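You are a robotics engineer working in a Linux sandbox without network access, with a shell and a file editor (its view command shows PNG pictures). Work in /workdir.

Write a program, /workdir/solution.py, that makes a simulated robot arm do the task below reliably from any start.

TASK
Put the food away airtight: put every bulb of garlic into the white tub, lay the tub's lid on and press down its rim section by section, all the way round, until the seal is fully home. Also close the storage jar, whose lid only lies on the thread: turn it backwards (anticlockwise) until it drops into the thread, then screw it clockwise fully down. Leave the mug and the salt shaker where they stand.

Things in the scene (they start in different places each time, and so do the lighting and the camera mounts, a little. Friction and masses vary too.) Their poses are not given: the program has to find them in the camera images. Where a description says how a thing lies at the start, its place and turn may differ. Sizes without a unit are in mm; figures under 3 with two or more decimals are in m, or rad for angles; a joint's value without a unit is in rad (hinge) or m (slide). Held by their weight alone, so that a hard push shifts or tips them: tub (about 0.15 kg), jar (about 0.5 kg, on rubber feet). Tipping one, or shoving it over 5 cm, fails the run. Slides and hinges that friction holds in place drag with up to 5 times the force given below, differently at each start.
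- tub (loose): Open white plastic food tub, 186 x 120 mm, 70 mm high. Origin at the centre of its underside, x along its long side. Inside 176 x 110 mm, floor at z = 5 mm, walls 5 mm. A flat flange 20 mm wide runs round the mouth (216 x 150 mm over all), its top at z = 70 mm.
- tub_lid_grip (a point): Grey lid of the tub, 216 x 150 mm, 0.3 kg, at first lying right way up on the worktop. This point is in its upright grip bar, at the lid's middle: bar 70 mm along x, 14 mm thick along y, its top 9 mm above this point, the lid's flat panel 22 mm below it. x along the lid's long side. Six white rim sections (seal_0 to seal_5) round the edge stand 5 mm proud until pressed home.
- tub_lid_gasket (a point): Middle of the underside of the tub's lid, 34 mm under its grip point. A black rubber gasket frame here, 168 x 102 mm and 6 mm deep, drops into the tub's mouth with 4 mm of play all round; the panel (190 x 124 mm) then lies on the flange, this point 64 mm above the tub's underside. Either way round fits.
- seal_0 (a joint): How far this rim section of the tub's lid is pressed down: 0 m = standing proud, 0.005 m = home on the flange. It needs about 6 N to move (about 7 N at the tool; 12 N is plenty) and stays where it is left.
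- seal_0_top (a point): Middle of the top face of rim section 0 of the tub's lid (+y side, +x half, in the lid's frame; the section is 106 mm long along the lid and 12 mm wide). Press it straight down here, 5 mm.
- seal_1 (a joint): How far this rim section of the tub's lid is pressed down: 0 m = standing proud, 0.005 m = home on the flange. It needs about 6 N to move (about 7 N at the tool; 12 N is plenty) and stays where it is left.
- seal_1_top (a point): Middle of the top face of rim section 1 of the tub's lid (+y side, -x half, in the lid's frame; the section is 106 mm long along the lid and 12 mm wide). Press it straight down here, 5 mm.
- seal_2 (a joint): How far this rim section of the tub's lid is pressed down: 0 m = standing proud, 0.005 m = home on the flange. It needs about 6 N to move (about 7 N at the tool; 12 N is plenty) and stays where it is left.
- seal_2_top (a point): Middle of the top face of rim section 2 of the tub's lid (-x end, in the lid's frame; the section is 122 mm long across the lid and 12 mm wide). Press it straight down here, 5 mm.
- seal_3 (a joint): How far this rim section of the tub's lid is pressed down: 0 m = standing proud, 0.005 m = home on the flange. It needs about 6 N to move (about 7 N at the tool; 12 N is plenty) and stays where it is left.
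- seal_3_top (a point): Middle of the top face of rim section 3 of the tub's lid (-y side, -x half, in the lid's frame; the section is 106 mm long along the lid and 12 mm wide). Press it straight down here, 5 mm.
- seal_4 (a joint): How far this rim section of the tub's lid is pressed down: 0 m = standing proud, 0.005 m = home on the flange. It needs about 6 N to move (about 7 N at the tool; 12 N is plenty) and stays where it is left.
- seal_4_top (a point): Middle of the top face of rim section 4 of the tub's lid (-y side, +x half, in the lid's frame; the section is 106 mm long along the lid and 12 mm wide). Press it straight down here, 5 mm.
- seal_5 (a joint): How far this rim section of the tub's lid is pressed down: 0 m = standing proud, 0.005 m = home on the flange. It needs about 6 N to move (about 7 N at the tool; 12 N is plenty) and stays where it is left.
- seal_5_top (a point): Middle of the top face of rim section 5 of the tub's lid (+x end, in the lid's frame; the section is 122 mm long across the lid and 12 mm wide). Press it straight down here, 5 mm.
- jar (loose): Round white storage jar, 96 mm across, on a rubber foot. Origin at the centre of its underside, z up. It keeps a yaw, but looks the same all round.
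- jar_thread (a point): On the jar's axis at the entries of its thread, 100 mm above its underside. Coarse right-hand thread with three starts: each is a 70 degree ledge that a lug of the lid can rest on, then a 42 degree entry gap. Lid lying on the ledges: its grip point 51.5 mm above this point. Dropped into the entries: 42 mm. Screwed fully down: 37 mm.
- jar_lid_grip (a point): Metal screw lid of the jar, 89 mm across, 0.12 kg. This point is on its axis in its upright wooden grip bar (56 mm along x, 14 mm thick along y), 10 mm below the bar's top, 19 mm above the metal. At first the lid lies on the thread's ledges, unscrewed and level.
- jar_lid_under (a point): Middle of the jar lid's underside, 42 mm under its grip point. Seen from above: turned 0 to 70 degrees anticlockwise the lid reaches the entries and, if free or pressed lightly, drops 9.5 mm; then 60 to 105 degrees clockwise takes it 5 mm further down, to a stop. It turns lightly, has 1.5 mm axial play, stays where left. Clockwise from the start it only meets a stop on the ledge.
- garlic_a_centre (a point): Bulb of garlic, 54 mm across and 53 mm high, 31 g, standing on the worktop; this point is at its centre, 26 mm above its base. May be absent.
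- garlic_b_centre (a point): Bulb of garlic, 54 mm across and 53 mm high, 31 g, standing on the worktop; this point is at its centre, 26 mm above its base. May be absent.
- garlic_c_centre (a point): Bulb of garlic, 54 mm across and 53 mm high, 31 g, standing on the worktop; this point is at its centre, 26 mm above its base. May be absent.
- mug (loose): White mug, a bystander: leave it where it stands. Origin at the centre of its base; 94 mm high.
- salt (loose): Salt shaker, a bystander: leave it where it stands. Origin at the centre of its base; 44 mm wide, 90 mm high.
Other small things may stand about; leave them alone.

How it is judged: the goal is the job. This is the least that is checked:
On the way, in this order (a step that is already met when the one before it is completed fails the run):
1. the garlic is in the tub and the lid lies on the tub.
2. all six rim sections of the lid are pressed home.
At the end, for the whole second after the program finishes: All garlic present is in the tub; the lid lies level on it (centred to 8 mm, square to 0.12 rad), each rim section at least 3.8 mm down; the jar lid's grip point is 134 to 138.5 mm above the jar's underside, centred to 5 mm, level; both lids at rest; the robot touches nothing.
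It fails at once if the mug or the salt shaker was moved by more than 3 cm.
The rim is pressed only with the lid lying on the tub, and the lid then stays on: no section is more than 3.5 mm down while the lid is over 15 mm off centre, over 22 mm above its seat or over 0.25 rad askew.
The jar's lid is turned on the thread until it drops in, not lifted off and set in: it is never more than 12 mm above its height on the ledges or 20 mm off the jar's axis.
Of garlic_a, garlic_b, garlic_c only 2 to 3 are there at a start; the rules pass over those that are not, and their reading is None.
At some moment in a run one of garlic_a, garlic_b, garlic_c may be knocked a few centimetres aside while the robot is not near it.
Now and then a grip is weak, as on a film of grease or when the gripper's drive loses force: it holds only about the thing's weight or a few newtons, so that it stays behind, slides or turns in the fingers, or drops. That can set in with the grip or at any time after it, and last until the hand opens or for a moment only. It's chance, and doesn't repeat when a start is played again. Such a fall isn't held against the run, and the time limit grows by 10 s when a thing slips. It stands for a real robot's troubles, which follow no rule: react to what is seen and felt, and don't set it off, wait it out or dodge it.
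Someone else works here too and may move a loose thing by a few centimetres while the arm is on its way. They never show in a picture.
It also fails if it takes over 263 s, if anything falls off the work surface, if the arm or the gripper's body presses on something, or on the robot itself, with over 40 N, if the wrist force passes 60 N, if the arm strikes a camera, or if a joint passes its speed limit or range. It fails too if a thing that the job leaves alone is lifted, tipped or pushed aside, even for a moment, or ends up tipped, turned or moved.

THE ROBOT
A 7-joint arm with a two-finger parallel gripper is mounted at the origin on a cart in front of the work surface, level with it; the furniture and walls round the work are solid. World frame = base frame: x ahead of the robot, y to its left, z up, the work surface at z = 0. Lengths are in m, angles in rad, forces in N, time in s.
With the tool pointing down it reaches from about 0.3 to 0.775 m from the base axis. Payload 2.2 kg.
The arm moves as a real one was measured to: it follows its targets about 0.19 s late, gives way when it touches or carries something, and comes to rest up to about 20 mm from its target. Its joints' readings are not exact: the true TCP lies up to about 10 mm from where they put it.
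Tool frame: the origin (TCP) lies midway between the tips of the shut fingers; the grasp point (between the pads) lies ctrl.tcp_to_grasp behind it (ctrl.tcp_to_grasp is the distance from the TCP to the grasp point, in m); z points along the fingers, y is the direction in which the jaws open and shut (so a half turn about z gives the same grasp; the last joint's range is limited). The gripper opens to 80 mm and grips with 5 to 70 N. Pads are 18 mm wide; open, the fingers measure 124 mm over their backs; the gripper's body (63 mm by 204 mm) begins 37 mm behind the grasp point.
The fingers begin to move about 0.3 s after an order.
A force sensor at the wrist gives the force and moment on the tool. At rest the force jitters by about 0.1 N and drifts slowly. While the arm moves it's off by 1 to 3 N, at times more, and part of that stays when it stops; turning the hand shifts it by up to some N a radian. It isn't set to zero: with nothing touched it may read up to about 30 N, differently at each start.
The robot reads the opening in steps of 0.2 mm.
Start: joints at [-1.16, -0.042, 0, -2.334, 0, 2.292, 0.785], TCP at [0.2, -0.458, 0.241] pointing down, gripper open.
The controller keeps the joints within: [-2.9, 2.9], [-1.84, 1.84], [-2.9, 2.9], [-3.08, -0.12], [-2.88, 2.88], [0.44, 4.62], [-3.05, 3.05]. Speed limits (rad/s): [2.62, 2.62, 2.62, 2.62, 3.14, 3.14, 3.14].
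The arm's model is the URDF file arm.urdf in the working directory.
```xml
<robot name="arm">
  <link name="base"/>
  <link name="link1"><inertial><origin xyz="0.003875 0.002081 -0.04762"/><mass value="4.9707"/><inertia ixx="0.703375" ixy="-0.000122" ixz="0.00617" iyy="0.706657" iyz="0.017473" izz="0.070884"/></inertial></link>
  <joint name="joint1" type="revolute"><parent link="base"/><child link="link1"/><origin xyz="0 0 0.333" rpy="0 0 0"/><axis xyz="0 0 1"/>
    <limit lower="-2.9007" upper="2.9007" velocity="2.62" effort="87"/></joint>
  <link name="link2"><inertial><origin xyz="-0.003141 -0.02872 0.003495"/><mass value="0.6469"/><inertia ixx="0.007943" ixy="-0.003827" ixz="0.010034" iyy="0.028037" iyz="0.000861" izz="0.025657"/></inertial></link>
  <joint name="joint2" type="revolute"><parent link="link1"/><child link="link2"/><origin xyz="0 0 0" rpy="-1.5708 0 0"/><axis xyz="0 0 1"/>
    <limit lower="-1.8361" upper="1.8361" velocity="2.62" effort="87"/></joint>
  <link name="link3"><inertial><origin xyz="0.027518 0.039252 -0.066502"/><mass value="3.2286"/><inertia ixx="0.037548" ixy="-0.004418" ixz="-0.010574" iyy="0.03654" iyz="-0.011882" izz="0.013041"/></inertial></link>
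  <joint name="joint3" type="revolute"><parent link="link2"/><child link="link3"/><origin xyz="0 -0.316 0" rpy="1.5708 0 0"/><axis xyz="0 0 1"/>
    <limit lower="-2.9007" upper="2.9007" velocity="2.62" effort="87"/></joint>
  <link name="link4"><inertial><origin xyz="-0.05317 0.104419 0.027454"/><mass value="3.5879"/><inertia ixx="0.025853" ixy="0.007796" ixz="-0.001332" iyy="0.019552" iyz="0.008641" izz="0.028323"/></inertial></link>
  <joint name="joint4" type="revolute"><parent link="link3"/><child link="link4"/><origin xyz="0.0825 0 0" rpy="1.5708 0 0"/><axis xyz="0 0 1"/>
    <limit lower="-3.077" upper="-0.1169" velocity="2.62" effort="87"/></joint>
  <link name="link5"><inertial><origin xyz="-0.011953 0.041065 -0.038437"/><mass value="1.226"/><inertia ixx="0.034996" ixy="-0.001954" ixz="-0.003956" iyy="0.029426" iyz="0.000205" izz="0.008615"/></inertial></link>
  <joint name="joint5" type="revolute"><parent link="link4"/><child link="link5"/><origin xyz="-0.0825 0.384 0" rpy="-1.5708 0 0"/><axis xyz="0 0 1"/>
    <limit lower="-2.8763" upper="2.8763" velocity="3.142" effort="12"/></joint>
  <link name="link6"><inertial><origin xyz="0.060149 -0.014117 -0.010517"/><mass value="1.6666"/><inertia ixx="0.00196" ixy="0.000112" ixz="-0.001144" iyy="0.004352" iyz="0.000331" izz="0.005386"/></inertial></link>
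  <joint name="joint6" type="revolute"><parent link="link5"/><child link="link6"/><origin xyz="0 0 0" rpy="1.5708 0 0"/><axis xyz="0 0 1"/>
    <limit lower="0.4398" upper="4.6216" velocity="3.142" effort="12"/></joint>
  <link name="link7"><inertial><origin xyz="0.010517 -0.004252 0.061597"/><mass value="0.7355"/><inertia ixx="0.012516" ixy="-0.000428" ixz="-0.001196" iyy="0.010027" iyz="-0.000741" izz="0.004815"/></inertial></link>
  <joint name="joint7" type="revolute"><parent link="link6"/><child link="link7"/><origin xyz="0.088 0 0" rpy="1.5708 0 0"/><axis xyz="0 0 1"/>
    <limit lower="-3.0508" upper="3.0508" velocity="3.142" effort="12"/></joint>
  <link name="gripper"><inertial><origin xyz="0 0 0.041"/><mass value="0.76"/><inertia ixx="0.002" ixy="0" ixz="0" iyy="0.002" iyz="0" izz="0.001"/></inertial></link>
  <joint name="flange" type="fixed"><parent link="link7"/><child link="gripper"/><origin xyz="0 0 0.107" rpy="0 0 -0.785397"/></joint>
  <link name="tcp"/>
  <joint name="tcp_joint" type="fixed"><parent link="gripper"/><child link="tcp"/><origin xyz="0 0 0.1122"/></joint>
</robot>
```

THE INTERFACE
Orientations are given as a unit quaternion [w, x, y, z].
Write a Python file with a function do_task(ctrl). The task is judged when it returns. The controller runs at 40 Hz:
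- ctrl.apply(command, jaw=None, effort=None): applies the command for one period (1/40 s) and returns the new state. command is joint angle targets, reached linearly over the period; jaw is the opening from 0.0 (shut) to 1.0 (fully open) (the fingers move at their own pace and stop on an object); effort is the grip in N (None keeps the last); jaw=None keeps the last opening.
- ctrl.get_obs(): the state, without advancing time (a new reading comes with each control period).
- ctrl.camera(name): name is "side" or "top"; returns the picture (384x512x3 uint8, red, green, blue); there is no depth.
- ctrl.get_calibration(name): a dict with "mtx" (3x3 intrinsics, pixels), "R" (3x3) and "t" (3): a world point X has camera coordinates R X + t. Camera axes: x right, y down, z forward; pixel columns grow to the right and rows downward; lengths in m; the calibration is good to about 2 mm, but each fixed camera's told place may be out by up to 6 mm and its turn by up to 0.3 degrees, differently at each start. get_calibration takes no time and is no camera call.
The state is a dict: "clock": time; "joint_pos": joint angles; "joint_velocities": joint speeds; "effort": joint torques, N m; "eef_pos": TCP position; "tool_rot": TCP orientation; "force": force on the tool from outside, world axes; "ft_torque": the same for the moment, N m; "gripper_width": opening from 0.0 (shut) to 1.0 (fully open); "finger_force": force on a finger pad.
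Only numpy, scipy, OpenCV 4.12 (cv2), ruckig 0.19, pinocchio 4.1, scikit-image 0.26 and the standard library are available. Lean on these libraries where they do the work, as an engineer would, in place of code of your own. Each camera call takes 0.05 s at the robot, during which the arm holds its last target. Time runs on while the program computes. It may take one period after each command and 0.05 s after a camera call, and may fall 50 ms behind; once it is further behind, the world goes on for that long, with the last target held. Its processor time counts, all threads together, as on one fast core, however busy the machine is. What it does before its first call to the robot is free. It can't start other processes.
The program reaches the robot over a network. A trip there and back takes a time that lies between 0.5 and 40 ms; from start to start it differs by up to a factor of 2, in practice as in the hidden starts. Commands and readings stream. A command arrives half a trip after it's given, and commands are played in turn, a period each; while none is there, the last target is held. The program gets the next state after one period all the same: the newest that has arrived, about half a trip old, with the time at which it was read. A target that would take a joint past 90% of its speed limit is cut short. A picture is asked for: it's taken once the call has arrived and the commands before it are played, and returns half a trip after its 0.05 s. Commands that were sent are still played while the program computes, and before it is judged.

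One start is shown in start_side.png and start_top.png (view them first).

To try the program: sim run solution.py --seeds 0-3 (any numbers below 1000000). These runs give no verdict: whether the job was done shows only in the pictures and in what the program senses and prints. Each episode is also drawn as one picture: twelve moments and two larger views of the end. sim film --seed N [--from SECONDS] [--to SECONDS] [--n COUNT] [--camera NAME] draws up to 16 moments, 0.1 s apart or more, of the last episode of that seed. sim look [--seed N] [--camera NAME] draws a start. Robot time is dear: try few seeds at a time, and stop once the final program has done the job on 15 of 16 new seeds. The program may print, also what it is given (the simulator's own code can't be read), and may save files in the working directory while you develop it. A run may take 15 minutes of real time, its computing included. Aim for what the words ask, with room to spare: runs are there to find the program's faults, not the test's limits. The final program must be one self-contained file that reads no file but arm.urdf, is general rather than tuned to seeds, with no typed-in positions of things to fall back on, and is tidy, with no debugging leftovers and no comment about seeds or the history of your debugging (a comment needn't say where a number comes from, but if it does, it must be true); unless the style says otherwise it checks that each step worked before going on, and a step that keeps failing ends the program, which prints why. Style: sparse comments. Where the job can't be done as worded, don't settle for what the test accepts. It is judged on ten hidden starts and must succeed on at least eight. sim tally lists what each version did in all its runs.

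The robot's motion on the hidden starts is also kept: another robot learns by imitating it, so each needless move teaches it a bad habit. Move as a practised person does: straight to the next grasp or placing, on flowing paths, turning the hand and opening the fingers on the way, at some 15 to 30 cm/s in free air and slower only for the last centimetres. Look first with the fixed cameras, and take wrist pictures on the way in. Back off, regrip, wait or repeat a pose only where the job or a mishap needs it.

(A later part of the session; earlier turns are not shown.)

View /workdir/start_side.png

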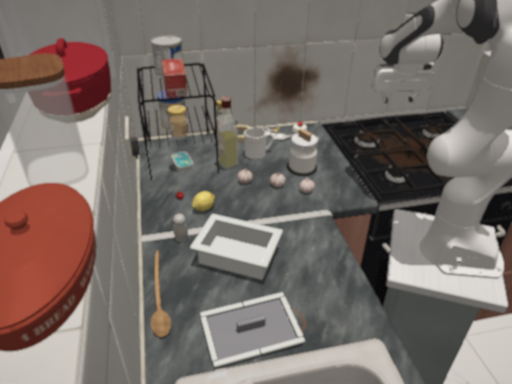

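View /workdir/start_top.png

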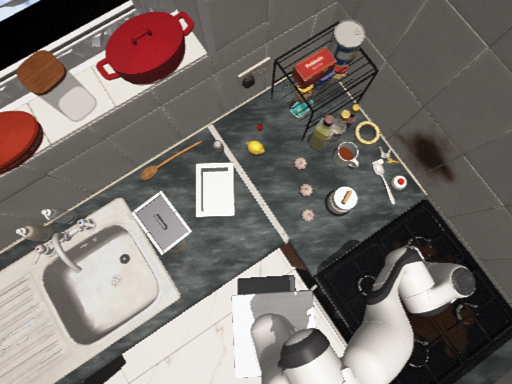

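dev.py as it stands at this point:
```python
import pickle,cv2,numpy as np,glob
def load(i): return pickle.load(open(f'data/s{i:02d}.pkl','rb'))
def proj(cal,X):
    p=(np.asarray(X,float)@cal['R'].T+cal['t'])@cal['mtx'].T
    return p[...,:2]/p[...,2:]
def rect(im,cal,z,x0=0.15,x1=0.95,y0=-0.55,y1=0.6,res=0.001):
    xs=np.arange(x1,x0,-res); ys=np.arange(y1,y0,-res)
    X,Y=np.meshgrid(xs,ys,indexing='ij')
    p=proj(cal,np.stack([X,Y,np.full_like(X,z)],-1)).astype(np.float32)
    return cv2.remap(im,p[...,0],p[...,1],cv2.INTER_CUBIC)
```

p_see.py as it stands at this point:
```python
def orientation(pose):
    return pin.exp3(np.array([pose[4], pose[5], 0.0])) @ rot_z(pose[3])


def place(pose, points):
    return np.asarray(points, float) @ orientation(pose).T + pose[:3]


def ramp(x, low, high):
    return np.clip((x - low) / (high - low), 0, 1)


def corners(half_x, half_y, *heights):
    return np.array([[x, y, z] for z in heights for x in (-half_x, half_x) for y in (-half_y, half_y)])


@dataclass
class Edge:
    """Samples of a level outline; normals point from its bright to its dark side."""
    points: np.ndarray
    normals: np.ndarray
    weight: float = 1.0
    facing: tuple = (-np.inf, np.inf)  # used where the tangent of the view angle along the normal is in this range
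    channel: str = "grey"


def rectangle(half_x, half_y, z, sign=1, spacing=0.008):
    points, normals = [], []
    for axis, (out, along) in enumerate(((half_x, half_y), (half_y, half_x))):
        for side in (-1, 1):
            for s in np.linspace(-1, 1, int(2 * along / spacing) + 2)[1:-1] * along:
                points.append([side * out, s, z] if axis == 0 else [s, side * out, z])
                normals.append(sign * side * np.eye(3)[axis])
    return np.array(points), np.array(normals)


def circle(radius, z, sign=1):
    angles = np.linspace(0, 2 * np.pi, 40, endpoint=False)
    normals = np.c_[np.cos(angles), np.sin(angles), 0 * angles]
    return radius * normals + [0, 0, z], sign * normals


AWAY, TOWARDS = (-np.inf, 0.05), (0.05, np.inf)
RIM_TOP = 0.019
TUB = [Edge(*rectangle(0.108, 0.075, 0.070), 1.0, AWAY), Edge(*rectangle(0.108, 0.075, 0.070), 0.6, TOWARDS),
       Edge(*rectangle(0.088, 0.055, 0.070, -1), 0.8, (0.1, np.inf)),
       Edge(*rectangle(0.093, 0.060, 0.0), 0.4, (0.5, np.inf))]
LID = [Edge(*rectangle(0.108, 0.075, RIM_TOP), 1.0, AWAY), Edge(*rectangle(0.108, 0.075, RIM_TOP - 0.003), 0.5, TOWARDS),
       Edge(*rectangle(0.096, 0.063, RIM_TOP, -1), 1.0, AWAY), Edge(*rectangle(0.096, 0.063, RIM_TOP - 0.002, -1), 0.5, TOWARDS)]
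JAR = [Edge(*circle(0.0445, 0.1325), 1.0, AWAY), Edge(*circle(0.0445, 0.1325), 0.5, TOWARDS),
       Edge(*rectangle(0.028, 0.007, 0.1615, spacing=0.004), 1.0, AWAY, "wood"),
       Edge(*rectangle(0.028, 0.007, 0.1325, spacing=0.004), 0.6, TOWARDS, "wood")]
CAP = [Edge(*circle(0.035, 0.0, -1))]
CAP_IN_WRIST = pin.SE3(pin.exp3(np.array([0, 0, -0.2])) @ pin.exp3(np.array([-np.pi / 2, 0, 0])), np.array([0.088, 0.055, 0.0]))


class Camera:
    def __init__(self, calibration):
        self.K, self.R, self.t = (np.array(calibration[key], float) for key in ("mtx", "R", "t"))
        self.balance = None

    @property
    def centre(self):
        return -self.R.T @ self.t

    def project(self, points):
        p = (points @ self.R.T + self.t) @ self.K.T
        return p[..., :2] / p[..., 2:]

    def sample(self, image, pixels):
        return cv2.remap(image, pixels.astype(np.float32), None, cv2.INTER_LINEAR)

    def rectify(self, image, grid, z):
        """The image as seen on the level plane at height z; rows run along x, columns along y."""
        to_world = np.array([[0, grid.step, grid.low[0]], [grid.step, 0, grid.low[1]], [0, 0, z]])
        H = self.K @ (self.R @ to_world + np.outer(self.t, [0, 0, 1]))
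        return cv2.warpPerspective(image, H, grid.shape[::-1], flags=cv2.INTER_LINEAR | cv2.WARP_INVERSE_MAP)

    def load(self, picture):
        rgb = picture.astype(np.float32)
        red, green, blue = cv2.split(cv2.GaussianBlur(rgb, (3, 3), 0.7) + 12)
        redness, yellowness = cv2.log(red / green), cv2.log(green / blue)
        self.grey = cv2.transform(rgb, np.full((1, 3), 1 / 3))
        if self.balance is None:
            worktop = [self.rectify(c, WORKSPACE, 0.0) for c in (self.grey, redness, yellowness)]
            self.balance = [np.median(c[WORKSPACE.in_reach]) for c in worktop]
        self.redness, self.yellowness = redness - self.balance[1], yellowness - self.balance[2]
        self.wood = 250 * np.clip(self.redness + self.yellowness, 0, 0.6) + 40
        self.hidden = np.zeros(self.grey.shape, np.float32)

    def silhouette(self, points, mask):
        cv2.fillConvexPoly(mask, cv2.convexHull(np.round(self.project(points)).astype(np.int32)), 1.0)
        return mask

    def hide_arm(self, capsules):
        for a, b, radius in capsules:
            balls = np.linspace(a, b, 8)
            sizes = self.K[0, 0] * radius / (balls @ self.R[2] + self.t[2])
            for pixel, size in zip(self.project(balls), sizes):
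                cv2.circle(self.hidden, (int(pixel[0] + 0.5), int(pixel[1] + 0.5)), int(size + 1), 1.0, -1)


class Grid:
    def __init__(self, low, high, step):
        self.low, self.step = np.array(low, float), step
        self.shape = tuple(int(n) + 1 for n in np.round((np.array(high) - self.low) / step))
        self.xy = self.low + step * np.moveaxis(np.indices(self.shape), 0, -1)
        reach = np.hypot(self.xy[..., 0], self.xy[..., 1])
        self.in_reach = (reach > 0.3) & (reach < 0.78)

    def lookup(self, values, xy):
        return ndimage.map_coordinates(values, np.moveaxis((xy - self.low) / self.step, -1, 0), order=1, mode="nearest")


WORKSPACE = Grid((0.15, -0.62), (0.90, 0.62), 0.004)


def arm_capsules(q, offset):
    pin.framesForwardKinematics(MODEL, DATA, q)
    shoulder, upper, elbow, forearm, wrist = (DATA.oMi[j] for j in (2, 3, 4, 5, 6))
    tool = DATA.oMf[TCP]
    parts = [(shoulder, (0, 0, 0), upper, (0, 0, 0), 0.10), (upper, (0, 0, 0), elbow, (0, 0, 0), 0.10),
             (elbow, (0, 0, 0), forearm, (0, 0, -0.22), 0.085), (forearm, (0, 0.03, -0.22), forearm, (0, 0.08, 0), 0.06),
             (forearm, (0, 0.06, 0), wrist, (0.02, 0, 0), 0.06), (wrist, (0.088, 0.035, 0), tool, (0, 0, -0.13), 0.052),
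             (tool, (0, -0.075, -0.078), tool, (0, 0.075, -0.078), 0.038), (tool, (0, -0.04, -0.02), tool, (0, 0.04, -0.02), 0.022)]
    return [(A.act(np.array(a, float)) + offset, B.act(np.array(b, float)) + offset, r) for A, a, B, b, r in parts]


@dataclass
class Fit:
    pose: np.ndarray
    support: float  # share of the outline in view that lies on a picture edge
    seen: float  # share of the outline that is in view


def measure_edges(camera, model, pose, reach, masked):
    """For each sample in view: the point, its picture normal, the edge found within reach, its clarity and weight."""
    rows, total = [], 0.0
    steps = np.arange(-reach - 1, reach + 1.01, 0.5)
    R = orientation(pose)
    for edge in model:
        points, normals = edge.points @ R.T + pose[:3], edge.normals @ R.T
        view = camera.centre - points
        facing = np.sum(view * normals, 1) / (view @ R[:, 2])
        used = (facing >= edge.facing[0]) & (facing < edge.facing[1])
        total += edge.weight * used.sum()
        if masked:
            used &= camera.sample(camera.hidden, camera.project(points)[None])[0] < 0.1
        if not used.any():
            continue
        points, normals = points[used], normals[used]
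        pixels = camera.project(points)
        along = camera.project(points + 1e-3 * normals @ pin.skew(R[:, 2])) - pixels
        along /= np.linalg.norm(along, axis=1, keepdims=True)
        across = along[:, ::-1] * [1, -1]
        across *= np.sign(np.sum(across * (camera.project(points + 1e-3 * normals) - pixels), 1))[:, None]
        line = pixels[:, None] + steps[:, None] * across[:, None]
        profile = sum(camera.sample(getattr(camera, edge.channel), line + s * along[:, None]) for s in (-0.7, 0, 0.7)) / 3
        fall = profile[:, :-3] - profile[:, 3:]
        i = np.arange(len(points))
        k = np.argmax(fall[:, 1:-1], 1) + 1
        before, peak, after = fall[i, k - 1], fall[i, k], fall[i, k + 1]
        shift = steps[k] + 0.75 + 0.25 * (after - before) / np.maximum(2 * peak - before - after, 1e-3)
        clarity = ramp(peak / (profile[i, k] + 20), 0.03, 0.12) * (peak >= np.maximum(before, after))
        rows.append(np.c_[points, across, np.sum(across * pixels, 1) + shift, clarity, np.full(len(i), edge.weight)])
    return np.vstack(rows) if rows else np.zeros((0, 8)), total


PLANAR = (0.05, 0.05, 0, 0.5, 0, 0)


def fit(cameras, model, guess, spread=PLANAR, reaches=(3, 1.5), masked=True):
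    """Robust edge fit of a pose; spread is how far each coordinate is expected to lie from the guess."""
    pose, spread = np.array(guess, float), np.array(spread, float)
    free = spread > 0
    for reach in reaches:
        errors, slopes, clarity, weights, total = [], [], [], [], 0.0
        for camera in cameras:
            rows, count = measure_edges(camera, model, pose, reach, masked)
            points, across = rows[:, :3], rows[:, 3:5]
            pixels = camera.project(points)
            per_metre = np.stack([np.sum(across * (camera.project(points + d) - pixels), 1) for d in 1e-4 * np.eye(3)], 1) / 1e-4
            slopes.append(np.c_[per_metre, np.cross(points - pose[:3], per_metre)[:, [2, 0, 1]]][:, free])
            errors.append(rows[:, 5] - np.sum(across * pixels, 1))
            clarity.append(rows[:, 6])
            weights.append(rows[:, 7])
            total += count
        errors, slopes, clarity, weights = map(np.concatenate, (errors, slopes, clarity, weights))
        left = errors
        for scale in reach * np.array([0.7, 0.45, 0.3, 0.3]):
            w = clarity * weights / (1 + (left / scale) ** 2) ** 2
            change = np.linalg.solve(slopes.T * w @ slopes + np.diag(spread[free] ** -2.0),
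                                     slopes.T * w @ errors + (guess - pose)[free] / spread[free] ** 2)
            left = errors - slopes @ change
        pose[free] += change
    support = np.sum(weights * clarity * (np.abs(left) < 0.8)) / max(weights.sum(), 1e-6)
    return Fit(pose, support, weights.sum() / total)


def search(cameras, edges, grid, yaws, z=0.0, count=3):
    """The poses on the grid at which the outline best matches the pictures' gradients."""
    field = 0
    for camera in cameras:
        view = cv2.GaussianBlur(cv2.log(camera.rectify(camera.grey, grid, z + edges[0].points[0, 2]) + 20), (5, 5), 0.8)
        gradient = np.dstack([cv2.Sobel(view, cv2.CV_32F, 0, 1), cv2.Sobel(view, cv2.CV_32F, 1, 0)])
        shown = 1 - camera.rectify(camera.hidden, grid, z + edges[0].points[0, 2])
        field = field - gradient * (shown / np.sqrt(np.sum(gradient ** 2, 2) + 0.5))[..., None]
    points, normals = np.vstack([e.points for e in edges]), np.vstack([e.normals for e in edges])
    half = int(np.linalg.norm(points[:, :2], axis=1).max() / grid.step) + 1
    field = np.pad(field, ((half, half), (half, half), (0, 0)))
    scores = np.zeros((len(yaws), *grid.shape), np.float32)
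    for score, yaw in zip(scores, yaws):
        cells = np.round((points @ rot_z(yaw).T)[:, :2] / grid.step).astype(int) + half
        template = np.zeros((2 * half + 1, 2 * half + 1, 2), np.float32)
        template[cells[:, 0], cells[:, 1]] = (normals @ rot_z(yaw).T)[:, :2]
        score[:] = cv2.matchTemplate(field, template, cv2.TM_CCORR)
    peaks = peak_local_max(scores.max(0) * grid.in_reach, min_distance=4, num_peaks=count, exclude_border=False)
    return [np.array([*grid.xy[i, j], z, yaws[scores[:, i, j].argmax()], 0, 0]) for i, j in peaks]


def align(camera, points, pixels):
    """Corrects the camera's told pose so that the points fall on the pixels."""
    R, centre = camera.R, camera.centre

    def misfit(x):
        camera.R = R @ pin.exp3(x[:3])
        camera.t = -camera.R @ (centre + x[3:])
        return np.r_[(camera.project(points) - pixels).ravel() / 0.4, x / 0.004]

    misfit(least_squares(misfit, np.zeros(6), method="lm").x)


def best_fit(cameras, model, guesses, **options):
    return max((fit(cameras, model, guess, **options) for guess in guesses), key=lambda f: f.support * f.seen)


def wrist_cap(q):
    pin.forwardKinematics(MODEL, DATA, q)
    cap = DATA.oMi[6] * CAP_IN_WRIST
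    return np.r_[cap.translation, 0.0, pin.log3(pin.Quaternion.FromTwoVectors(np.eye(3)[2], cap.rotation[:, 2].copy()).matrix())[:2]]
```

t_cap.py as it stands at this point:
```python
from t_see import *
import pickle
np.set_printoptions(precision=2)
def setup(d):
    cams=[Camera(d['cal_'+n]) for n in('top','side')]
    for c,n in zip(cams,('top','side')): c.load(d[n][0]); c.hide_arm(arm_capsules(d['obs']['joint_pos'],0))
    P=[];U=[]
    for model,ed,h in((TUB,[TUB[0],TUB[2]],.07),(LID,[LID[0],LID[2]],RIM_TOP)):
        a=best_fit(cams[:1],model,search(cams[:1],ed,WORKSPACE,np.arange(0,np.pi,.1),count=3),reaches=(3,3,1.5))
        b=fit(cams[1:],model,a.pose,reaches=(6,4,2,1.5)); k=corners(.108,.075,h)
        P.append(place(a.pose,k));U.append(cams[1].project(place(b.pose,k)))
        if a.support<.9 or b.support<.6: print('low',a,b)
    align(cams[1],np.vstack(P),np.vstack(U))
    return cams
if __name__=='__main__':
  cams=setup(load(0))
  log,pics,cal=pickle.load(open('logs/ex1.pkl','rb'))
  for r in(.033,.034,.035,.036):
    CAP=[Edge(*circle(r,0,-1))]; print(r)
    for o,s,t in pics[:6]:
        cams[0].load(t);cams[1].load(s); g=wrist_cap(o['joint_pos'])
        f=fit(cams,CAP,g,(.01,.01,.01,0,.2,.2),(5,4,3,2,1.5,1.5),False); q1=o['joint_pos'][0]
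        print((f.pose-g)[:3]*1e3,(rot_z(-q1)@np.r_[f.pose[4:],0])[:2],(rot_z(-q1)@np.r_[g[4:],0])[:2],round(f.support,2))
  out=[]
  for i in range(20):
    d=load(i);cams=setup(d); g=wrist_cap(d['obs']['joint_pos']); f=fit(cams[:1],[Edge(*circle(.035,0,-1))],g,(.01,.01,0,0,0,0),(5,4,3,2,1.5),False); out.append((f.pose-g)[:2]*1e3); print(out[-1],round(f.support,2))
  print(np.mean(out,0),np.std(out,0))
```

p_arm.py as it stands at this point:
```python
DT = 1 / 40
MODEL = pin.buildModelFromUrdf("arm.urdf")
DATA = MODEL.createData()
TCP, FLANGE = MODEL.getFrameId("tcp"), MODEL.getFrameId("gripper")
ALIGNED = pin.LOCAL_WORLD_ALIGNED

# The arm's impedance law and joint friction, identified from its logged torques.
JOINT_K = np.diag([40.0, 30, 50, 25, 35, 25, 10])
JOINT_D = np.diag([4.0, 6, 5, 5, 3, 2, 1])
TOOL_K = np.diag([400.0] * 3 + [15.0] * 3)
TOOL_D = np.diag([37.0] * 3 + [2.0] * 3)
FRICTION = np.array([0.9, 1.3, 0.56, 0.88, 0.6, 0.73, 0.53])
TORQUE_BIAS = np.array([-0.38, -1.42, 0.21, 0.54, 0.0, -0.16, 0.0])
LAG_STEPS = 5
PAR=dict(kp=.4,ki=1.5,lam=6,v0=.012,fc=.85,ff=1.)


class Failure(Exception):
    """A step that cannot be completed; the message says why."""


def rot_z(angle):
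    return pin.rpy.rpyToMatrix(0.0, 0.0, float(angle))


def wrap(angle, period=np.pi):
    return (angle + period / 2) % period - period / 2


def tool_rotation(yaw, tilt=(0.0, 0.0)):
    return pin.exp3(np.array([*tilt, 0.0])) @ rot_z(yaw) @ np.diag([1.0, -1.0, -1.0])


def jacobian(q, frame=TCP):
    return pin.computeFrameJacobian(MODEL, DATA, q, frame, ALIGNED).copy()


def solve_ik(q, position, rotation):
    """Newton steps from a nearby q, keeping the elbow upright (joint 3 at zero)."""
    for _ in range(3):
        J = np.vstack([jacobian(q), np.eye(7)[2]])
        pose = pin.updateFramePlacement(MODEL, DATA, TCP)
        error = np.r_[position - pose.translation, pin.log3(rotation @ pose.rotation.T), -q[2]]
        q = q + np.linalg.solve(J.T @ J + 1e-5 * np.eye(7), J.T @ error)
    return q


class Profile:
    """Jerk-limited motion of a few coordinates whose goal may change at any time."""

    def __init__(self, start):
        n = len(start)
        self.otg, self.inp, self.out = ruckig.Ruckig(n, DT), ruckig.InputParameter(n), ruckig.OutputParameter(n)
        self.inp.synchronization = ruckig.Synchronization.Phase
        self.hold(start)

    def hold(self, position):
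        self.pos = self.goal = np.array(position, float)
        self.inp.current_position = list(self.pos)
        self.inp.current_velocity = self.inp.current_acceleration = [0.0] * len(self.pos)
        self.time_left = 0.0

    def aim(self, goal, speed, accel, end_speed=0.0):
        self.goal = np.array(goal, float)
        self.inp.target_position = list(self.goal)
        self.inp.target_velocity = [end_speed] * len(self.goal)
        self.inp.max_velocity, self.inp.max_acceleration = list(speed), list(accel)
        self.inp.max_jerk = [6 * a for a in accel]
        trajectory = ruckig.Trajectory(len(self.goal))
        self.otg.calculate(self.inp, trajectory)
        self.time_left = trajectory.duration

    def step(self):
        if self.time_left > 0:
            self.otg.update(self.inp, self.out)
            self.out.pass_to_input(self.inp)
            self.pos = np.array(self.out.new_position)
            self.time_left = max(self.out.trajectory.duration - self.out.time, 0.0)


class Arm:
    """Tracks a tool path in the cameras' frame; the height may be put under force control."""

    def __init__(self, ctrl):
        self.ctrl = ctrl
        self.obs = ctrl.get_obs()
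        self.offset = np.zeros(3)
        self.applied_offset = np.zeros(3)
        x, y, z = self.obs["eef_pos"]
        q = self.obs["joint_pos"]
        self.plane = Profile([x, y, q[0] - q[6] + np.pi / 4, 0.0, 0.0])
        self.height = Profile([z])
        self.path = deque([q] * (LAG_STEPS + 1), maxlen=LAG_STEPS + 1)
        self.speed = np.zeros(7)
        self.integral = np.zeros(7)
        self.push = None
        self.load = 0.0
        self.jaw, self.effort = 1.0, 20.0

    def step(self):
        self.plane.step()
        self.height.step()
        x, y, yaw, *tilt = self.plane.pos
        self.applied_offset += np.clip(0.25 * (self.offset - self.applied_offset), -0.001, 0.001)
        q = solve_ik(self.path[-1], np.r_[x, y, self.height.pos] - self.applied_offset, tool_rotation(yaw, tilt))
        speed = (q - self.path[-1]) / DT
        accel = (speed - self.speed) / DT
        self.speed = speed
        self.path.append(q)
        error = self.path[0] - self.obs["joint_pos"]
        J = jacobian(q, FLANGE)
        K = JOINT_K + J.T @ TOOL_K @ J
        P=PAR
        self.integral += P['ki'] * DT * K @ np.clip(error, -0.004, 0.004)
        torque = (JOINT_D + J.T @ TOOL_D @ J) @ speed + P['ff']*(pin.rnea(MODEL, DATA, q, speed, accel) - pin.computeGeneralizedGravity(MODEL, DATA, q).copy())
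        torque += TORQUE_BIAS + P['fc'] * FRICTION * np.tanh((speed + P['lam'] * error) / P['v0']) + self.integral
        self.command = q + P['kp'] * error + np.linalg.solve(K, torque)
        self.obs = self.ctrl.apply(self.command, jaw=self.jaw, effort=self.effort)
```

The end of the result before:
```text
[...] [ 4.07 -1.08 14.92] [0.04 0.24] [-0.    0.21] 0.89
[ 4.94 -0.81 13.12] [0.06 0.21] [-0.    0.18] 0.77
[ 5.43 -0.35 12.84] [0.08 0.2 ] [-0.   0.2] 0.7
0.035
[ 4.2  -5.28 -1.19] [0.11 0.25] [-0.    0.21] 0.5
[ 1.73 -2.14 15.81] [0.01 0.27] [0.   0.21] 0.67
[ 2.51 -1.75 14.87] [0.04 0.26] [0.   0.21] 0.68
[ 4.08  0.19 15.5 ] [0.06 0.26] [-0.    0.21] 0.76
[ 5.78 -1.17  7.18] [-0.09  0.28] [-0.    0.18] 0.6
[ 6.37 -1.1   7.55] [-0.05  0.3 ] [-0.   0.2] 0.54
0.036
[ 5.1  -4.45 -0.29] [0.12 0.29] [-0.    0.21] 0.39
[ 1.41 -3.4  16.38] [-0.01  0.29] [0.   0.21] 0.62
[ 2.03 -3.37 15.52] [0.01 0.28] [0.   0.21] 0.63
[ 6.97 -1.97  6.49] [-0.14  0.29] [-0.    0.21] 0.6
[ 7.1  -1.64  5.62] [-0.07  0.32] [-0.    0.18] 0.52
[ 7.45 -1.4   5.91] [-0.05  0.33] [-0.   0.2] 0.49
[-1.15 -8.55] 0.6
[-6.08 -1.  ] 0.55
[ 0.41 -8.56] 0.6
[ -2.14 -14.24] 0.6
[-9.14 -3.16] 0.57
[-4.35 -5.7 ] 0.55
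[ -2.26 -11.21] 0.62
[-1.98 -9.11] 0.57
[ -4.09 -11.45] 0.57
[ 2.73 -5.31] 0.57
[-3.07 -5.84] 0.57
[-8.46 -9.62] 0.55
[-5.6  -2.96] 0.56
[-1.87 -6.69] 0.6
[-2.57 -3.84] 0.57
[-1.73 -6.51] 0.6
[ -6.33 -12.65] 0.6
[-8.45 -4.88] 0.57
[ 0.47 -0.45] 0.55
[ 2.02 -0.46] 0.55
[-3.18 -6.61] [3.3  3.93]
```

```bash
cd /workdir; sed -i 's/np.array(\[0.088, 0.055, 0.0\])/np.array([0.088, 0.069, 0.0])/; s/circle(0.035, 0.0, -1)/circle(0.0325, 0.0, -1)/' p_see.py; sed -i 's/for r in(.033,.034,.035,.036)/for r in(.031,.032,.033)/; s/circle(.035,0,-1)/circle(.0325,0,-1)/' t_cap.py;  OMP_NUM_THREADS=1 python t_cap.py
```

```text
0.031
[4.11 1.27 2.19] [-0.01  0.19] [-0.    0.21] 0.78
[3.32 1.15 2.45] [-0.03  0.2 ] [0.   0.21] 0.71
[3.97 0.74 1.91] [-0.01  0.2 ] [0.   0.21] 0.7
[3.76 0.63 1.75] [-0.01  0.21] [-0.    0.21] 0.74
[ 4.32 -3.02  0.03] [-0.01  0.11] [-0.    0.18] 0.7
[ 4.44 -3.08 -0.01] [-0.    0.12] [-0.   0.2] 0.64
0.032
[2.55 1.32 2.66] [0.01 0.19] [-0.    0.21] 0.82
[2.43 0.63 2.65] [-0.02  0.23] [0.   0.21] 0.72
[2.92 0.56 2.27] [-0.01  0.22] [0.   0.21] 0.75
[ 4.58 -0.87  0.67] [0.01 0.22] [-0.    0.21] 0.86
[ 4.71 -2.12 -0.69] [0.   0.16] [-0.    0.18] 0.81
[ 4.54 -1.83 -1.  ] [0.02 0.19] [-0.   0.2] 0.79
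0.033
[1.36 1.05 2.92] [0.03 0.2 ] [-0.    0.21] 0.89
[ 1.59 -0.02  2.22] [0.01 0.24] [0.   0.21] 0.81
[2.18 0.16 1.83] [0.02 0.24] [0.   0.21] 0.84
[ 3.67 -1.21  0.84] [0.03 0.22] [-0.    0.21] 0.92
[ 4.89 -1.55 -1.  ] [0.03 0.2 ] [-0.    0.18] 0.86
[ 4.38 -1.58 -1.16] [0.06 0.23] [-0.   0.2] 0.75
[1.11 1.76] 0.8
[-3.6   9.24] 0.74
[2.55 1.28] 0.73
[-0.35 -4.2 ] 0.7
[-6.32  6.96] 0.77
[-2.11  4.1 ] 0.69
[-0.04 -1.5 ] 0.7
[0.48 1.53] 0.76
[-2.18 -1.3 ] 0.71
[4.52 4.82] 0.76
[-0.49  3.95] 0.76
[-6.35  0.57] 0.77
[-3.18  6.88] 0.7
[0.26 3.53] 0.81
[-0.9   6.27] 0.72
[0.22 3.6 ] 0.73
[-4.31 -2.72] 0.76
[-5.98  5.41] 0.69
[2.47 9.2 ] 0.74
[4.15 9.31] 0.77
[-1.    3.43] [3.16 3.89]
```

```bash
cd /workdir; python - <<'E'
s=open('p_arm.py').read()
s=s.replace("PAR=dict(kp=.4,ki=1.5,lam=6,v0=.012,fc=.85,ff=1.)\n","JAW_SPAN = 0.08\n")
s=s[:s.index('class Arm:')]
s=s.replace("""    def aim(self, goal, speed, accel, end_speed=0.0):""","""    def aim(self, goal, speed, accel):""").replace("""        self.inp.target_velocity = [end_speed] * len(self.goal)\n""","")
s+='''class Arm:
    """Tracks a tool path given in the cameras' frame; the height can be put under force control."""

    def __init__(self, ctrl):
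        self.ctrl = ctrl
        self.obs = ctrl.get_obs()
        self.offset = np.zeros(3)  # the cameras' frame minus the joint readings' frame
        self.eased_offset = np.zeros(3)
        x, y, z = self.obs["eef_pos"]
        q = self.obs["joint_pos"]
        self.plane = Profile([x, y, q[0] - q[6] + np.pi / 4, 0.0, 0.0])
        self.height = Profile([z])
        self.path = deque([q] * (LAG_STEPS + 1), maxlen=LAG_STEPS + 1)
        self.speed, self.integral = np.zeros(7), np.zeros(7)
        self.push, self.push_trim, self.load = None, 0.0, 0.0
        self.wrenches = deque([np.r_[self.obs["force"], self.obs["ft_torque"]]], maxlen=8)
        self.tare()
        self.jaw, self.effort = 1.0, 20.0
        self.last_clock = self.clock

    @property
    def clock(self):
        return self.obs["clock"]

    @property
    def position(self):
        return self.obs["eef_pos"] + self.eased_offset

    @property
    def yaw(self):
        x_axis = pin.Quaternion(*self.obs["tool_rot"]).matrix()[:, 0]
        return self.plane.pos[2] + wrap(np.arctan2(x_axis[1], x_axis[0]) - self.plane.pos[2])

    @property
    def width(self):
        return self.obs["gripper_width"] * JAW_SPAN

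    @property
    def wrench(self):
        return np.mean(list(self.wrenches)[-2:], 0) - self.zero

    def tare(self):
        self.zero = np.mean(self.wrenches, 0)

    def set_jaws(self, width, effort=None):
        self.jaw, self.effort = min(width / JAW_SPAN, 1.0), effort or self.effort

    def aim_plane(self, xy, yaw, tilt=(0.0, 0.0), speed=0.28, turn=1.6):
        way = np.abs(np.asarray(xy) - self.plane.pos[:2]) + 1e-6
        share = np.maximum(way / np.linalg.norm(way), 0.5)
        self.plane.aim([*xy, yaw, *tilt], [*speed * share, turn, 0.8, 0.8], [*0.8 * share, 5.0, 3.0, 3.0])

    def aim_height(self, z, speed=0.22):
        if self.push is not None:
            self.push, self.push_trim = None, 0.0
        self.height.aim([z], [speed], [0.8])

    def advance(self):
        self.plane.step()
        if self.push is None:
            self.height.step()
        else:
            self.height.hold([self.position[2]])
        self.eased_offset += np.clip(0.25 * (self.offset - self.eased_offset), -0.001, 0.001)
        x, y, yaw, *tilt = self.plane.pos
        q = solve_ik(self.path[-1], np.r_[x, y, self.height.pos] - self.eased_offset, tool_rotation(yaw, tilt))
        speed = (q - self.path[-1]) / DT
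        self.path.append(q)
        return speed

    def step(self, lead=0.0):
        """One control period: the target is offset so that the soft arm's lag and friction cancel."""
        periods = int(np.clip(round((self.clock - self.last_clock) / DT), 1, 4))
        self.last_clock = self.clock
        for _ in range(periods):
            speed = self.advance()
        q, error = self.path[-1], self.path[0] - self.obs["joint_pos"]
        J = jacobian(q)
        weight, urge = self.load, 0.0
        if self.push is not None:
            up = np.linalg.solve(np.vstack([J, np.eye(7)[2]]), np.eye(7)[2])
            speed, error = speed - up * (J[2] @ speed), error - up * (J[2] @ error)
            shortfall = self.push - self.wrench[2]
            self.push_trim = np.clip(self.push_trim + 2.0 * DT * shortfall, -5.0, 5.0)
            weight, urge = weight - self.push - self.push_trim, -0.004 * shortfall * up
        accel = np.clip((speed - self.speed) / (periods * DT), -6, 6)
        self.speed = speed
        flange = jacobian(q, FLANGE)
        stiffness = JOINT_K + flange.T @ TOOL_K @ flange
        self.integral += 1.2 * DT * stiffness @ np.clip(error, -0.004, 0.004)
        self.integral = np.clip(self.integral, -1.5 * FRICTION, 1.5 * FRICTION)
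        torque = pin.rnea(MODEL, DATA, q, speed, accel).copy() - pin.computeGeneralizedGravity(MODEL, DATA, q)
        torque += (JOINT_D + flange.T @ TOOL_D @ flange) @ (speed + DT * accel) + weight * J[2] + self.integral
        torque += TORQUE_BIAS + 0.85 * FRICTION * np.tanh((speed + 6 * error + urge) / 0.012)
        command = q + 0.4 * error + lead * speed + np.linalg.solve(stiffness, torque)
        command = np.clip(command, MODEL.lowerPositionLimit + 0.02, MODEL.upperPositionLimit - 0.02)
        self.obs = self.ctrl.apply(command, jaw=self.jaw, effort=self.effort)
        self.wrenches.append(np.r_[self.obs["force"], self.obs["ft_torque"]])

    def run(self, until, limit=10.0):
        """Steps until the condition holds; False if the time runs out first."""
        for _ in range(round(limit / DT)):
            if until():
                return True
            self.step()
        return bool(until())

    def pause(self, seconds):
        self.run(lambda: False, seconds)

    def picture(self, name):
        """A picture taken on the move, and the joint angles at that moment."""
        self.step(lead=0.04)
        before = self.obs["joint_pos"]
        picture = self.ctrl.camera(name)
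        self.obs = self.ctrl.get_obs()
        return picture, before + 0.5 * (self.obs["joint_pos"] - before)
'''
open('p_arm.py','w').write(s)
E
cat > p_scene.py <<'E'


GARLIC_Z, GARLIC_RADIUS = 0.025, 0.027
FLANGE_TOP = 0.070
ANY_YAW = np.arange(0, np.pi, 0.1)


def disc(radius):
    n = int(radius) + 1
    return np.clip(radius + 0.5 - np.hypot(*np.mgrid[-n:n + 1, -n:n + 1]), 0, 1).astype(np.float32)


def garlic_in_view(camera, hidden):
    """Centres of the round pink patches of a bulb's size."""
    pink = ramp(camera.redness, 0.045, 0.085) * (1 - ramp(camera.redness, 0.24, 0.30)) * (1 - ramp(camera.yellowness, 0.10, 0.16))
    pink = (pink * ramp(camera.grey / camera.balance[0], 0.7, 1.0) * (1 - hidden)).astype(np.float32)
    pink = camera.rectify(pink, WORKSPACE, GARLIC_Z)
    core, wide = (disc(r / WORKSPACE.step) for r in (0.023, 0.046))
    inside, around = (cv2.filter2D(pink, -1, k) for k in (core, wide))
    score = inside / core.sum() - (around - inside) / (wide.sum() - core.sum())
    found = []
    for cell in peak_local_max(score * WORKSPACE.in_reach, min_distance=8, threshold_abs=0.45, exclude_border=False):
        xy = WORKSPACE.xy[tuple(cell)]
        window = tuple(slice(max(i - 12, 0), i + 13) for i in cell)
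        for _ in range(3):
            mass = pink[window] * (np.linalg.norm(WORKSPACE.xy[window] - xy, axis=2) < 0.034)
            xy = np.tensordot(mass, WORKSPACE.xy[window], 2) / mass.sum()
        found.append(xy)
    return found


class Scene:
    """What the cameras have shown so far, in the top camera's frame."""

    def __init__(self, arm):
        self.arm = arm
        self.cameras = self.top, self.side = [Camera(arm.ctrl.get_calibration(name)) for name in ("top", "side")]
        self.joints = {}
        self.shoot(self.top, self.side)
        self.tub = self.locate("tub", TUB, [TUB[0], TUB[2]])
        self.lid = self.locate("tub's lid", LID, [LID[0], LID[2]])
        self.jar = self.locate_jar()
        points, pixels = [], []
        for model, pose, z in ((TUB, self.tub, FLANGE_TOP), (LID, self.lid, RIM_TOP)):
            from_side = fit([self.side], model, pose, reaches=(6, 4, 2, 1.5)).pose
            points.append(place(pose, corners(0.108, 0.075, z)))
            pixels.append(self.side.project(place(from_side, corners(0.108, 0.075, z))))
        align(self.side, np.vstack(points), np.vstack(pixels))
        self.garlic = self.loose_garlic(self.top)
        self.clutter = [(top, self.clutter_distance(z)) for z, top in ((0.03, 0.06), (0.08, 0.095))]

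    def shoot(self, *cameras):
        for camera in cameras:
            picture, self.joints[camera] = self.arm.picture("top" if camera is self.top else "side")
            camera.load(picture)
            camera.hide_arm(arm_capsules(self.joints[camera], self.arm.offset))

    def locate(self, name, model, outline):
        found = best_fit([self.top], model, search([self.top], outline, WORKSPACE, ANY_YAW), reaches=(3, 3, 1.5))
        if found.support < 0.6:
            raise Failure(f"cannot find the {name}")
        return found.pose

    def locate_jar(self):
        guesses = []
        for pose in search([self.top], JAR[:1], WORKSPACE, [0.0], count=5):
            patch = Grid(pose[:2] - 0.036, pose[:2] + 0.036, 0.002)
            moments = cv2.moments(ramp(self.top.rectify(self.top.wood, patch, 0.155), 70, 100))
            if 100 < moments["m00"] < 600:
                pose[3] = 0.5 * np.arctan2(2 * moments["mu11"], moments["mu02"] - moments["mu20"])
                guesses.append(pose)
        found = best_fit([self.top], JAR, guesses, reaches=(3, 2, 1.5)) if guesses else None
        if found is None or found.support < 0.55:
            raise Failure("cannot find the jar")
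        return found.pose

    def tub_silhouette(self, camera):
        body = np.vstack([corners(0.108, 0.075, FLANGE_TOP), corners(0.093, 0.060, 0.0)])
        return camera.silhouette(place(self.tub, body), np.zeros_like(camera.hidden))

    def loose_garlic(self, camera):
        return garlic_in_view(camera, np.maximum(camera.hidden, self.tub_silhouette(camera)))

    def clutter_distance(self, z):
        """Distance to the places at this height where both cameras see something other than the job's things."""
        taken = True
        for camera in self.cameras:
            known = camera.silhouette(place(self.lid, corners(0.108, 0.075, 0.0, 0.02)), camera.hidden.copy())
            if camera is self.top:
                known = np.maximum(known, self.tub_silhouette(camera))
            for xy in self.garlic:
                camera.silhouette(corners(0.026, 0.026, 0.005, 0.05) + [*xy, 0], known)
            something = (camera.grey > 1.4 * camera.balance[0]) | (camera.redness > 0.035) | (camera.yellowness > 0.1)
            something = something * (1 - cv2.dilate(known, np.ones((3, 3))))
            taken = taken & (camera.rectify(something, WORKSPACE, z) > 0.5)
        return WORKSPACE.step * ndimage.distance_transform_edt(~ndimage.binary_opening(taken))

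    def clearance(self, points, tub=True):
        """Distance from each point to the nearest thing that must not be touched."""
        xy, z = points[..., :2], points[..., 2]
        gaps = [np.maximum(WORKSPACE.lookup(distance, xy) - 0.004, z - top) for top, distance in self.clutter]
        gaps.append(np.maximum(np.linalg.norm(xy - self.jar[:2], axis=-1) - 0.052, z - 0.15))
        if tub:
            gaps.append(np.max(np.abs((points - self.tub[:3]) @ orientation(self.tub)) - [0.108, 0.075, FLANGE_TOP], -1))
        return np.min(gaps, 0)

    def update_hand(self):
        """Measures how far the wrist cap lies from where the joint readings put it."""
        for camera, spread in ((self.top, (0.01, 0.01, 0)), (self.side, (0, 0, 0.01))):
            expected = wrist_cap(self.joints[camera])
            guess = expected + np.r_[self.arm.offset, 0, 0, 0]
            found = fit([camera], CAP, guess, (*spread, 0, 0, 0), (4, 3, 2, 1.5), masked=False)
            if found.support > 0.5:
                self.arm.offset = found.pose[:3] - expected[:3]
            print("  hand", round(self.arm.clock, 2), (1e3 * self.arm.offset).round(1), round(found.support, 2))

    def track(self, model, outline, pose):
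        """The thing's pose in the latest pictures; the old one if they show nothing better."""
        found = fit(self.cameras, model, pose)
        if found.seen < 0.15:
            return pose
        if found.support < 0.75:
            nearby = Grid(pose[:2] - 0.16, pose[:2] + 0.16, 0.004)
            guesses = search(self.cameras, outline, nearby, pose[3] + np.arange(-0.4, 0.41, 0.1), pose[2], count=1)
            other = best_fit(self.cameras, model, guesses, reaches=(3, 3, 1.5))
            if other.support * other.seen > 1.2 * found.support * found.seen:
                found = other
        print("  track", round(self.arm.clock, 2), len(model[0].points), model[0].points[0, 2], (1e3 * (found.pose - pose))[:4].round(1), round(found.support, 2), round(found.seen, 2))
        return found.pose if found.support > 0.5 else pose

    def update_tub(self):
        self.tub = self.track(TUB, [TUB[0], TUB[2]], self.tub)

    def update_lid(self):
        self.lid = self.track(LID, [LID[0], LID[2]], self.lid)

    def update_garlic(self):
        """Follows the loose bulbs: from above where the arm allows it, else from the side."""
        unmatched = list(range(len(self.garlic)))
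        for camera, radius, least in ((self.top, 0.12, 0.0), (self.side, 0.07, 0.012)):
            seen = self.loose_garlic(camera)
            for i in set(range(len(self.garlic))) - set(unmatched):
                seen = [xy for xy in seen if np.linalg.norm(xy - self.garlic[i]) > 0.03]
            pairs = sorted((np.linalg.norm(xy - self.garlic[i]), i, k) for i in unmatched for k, xy in enumerate(seen))
            used = set()
            for distance, i, k in pairs:
                if distance < radius and i in unmatched and k not in used:
                    unmatched.remove(i)
                    used.add(k)
                    print("  garlic", round(self.arm.clock, 2), camera is self.top, i, (1e3 * (seen[k] - self.garlic[i])).round(1))
                    if distance > least:
                        self.garlic[i] = seen[k]
E
cat > t_scene.py <<'E'
import time,sys
for f in('p_head.py','p_arm.py','p_see.py','p_scene.py'): exec(open(f).read())
from dev import load
np.set_printoptions(precision=3,suppress=True,linewidth=200)
class A:
    def __init__(s,d): s.d=d;s.ctrl=s;s.offset=np.zeros(3);s.clock=0
    def get_calibration(s,n): return s.d['cal_'+n]
    def picture(s,n): return s.d[n][0],s.d['obs']['joint_pos']
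if __name__=='__main__':
  ims=[]
  for i in range(20):
    d=load(i);t0=time.process_time(); sc=Scene(A(d)); t1=time.process_time()
    g=sc.loose_garlic(sc.side)
    print(i,'%.2f %.3f'%(t1-t0,time.process_time()-t1),sc.jar[[0,1,3]],len(sc.garlic),[ (1e3*min((x-y for y in sc.garlic),key=np.linalg.norm)).round() for x in g])
    im=sc.top.rectify(d['top'][0],WORKSPACE,.05)[...,::-1].copy()
    im[sc.clutter[0][1]==0]=(255,0,0); im[sc.clutter[1][1]==0]=(0,0,255)
    for xy in sc.garlic: cv2.circle(im,tuple(np.round((xy-WORKSPACE.low)/.004).astype(int)[::-1]),3,(0,255,0),-1)
    ims.append(im[::-1,::-1])
  cv2.imwrite('a.png',cv2.resize(np.vstack([np.hstack(ims[i:i+4]) for i in range(0,20,4)]),None,fx=1.5,fy=1.5))
E
OMP_NUM_THREADS=1 python t_scene.py
```

View /workdir/a.png

```text
0 0.59 0.008 [ 0.432 -0.243  0.099] 3 [array([-0.,  8.]), array([-2.,  8.]), array([-3., 11.])]
1 0.54 0.008 [ 0.386 -0.275 -1.551] 4 [array([-0.,  8.]), array([-3., 10.])]
2 0.52 0.009 [ 0.565 -0.365  0.848] 3 [array([-2.,  6.]), array([-0., 10.]), array([-1.,  9.])]
3 0.56 0.008 [ 0.506 -0.315 -1.278] 3 [array([  3., -16.]), array([  4., -28.])]
4 0.54 0.009 [ 0.438 -0.248  1.305] 4 [array([-1.,  6.]), array([-1.,  6.]), array([-5., 15.])]
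5 0.54 0.008 [ 0.46  -0.324  1.261] 4 [array([-1.,  0.]), array([-0., -1.]), array([ 0., -0.])]
6 0.49 0.008 [ 0.456 -0.299 -0.775] 3 [array([-1.,  6.]), array([-3.,  6.]), array([-5.,  8.])]
7 0.55 0.008 [ 0.479 -0.249  1.048] 3 [array([1., 2.]), array([0., 3.])]
8 0.54 0.009 [ 0.46  -0.257  1.006] 4 [array([-4., 12.]), array([-3., 16.])]
9 0.54 0.008 [ 0.489 -0.341  0.949] 5 [array([-2.,  7.]), array([-1.,  9.]), array([-0.,  9.])]
10 0.50 0.008 [ 0.518 -0.247  1.478] 2 []
11 0.50 0.009 [ 0.471 -0.36  -1.442] 4 [array([ 1., -1.]), array([-9., 11.])]
12 0.55 0.008 [ 0.423 -0.308 -1.497] 3 [array([1., 0.]), array([ 2., -4.]), array([ 2., -4.])]
13 0.53 0.008 [ 0.527 -0.374 -1.173] 3 [array([ 2., -4.]), array([-1.,  8.]), array([-1.,  0.])]
14 0.52 0.008 [ 0.603 -0.255  0.589] 6 [array([-1.,  9.]), array([-1., 10.]), array([-4., 10.])]
15 0.51 0.008 [ 0.448 -0.332 -0.759] 2 [array([-1.,  3.]), array([-2.,  3.])]
16 0.51 0.008 [ 0.459 -0.281 -0.887] 3 [array([ 1., -9.]), array([-0.,  1.]), array([-1., -2.])]
17 0.50 0.008 [ 0.534 -0.384  1.209] 6 [array([-2.,  5.]), array([-2.,  6.])]
18 0.54 0.009 [ 0.518 -0.299  1.468] 3 [array([1., 3.]), array([-1.,  6.])]
19 0.52 0.008 [ 0.392 -0.246  1.423] 2 [array([-2.,  8.]), array([-4.,  8.])]
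```

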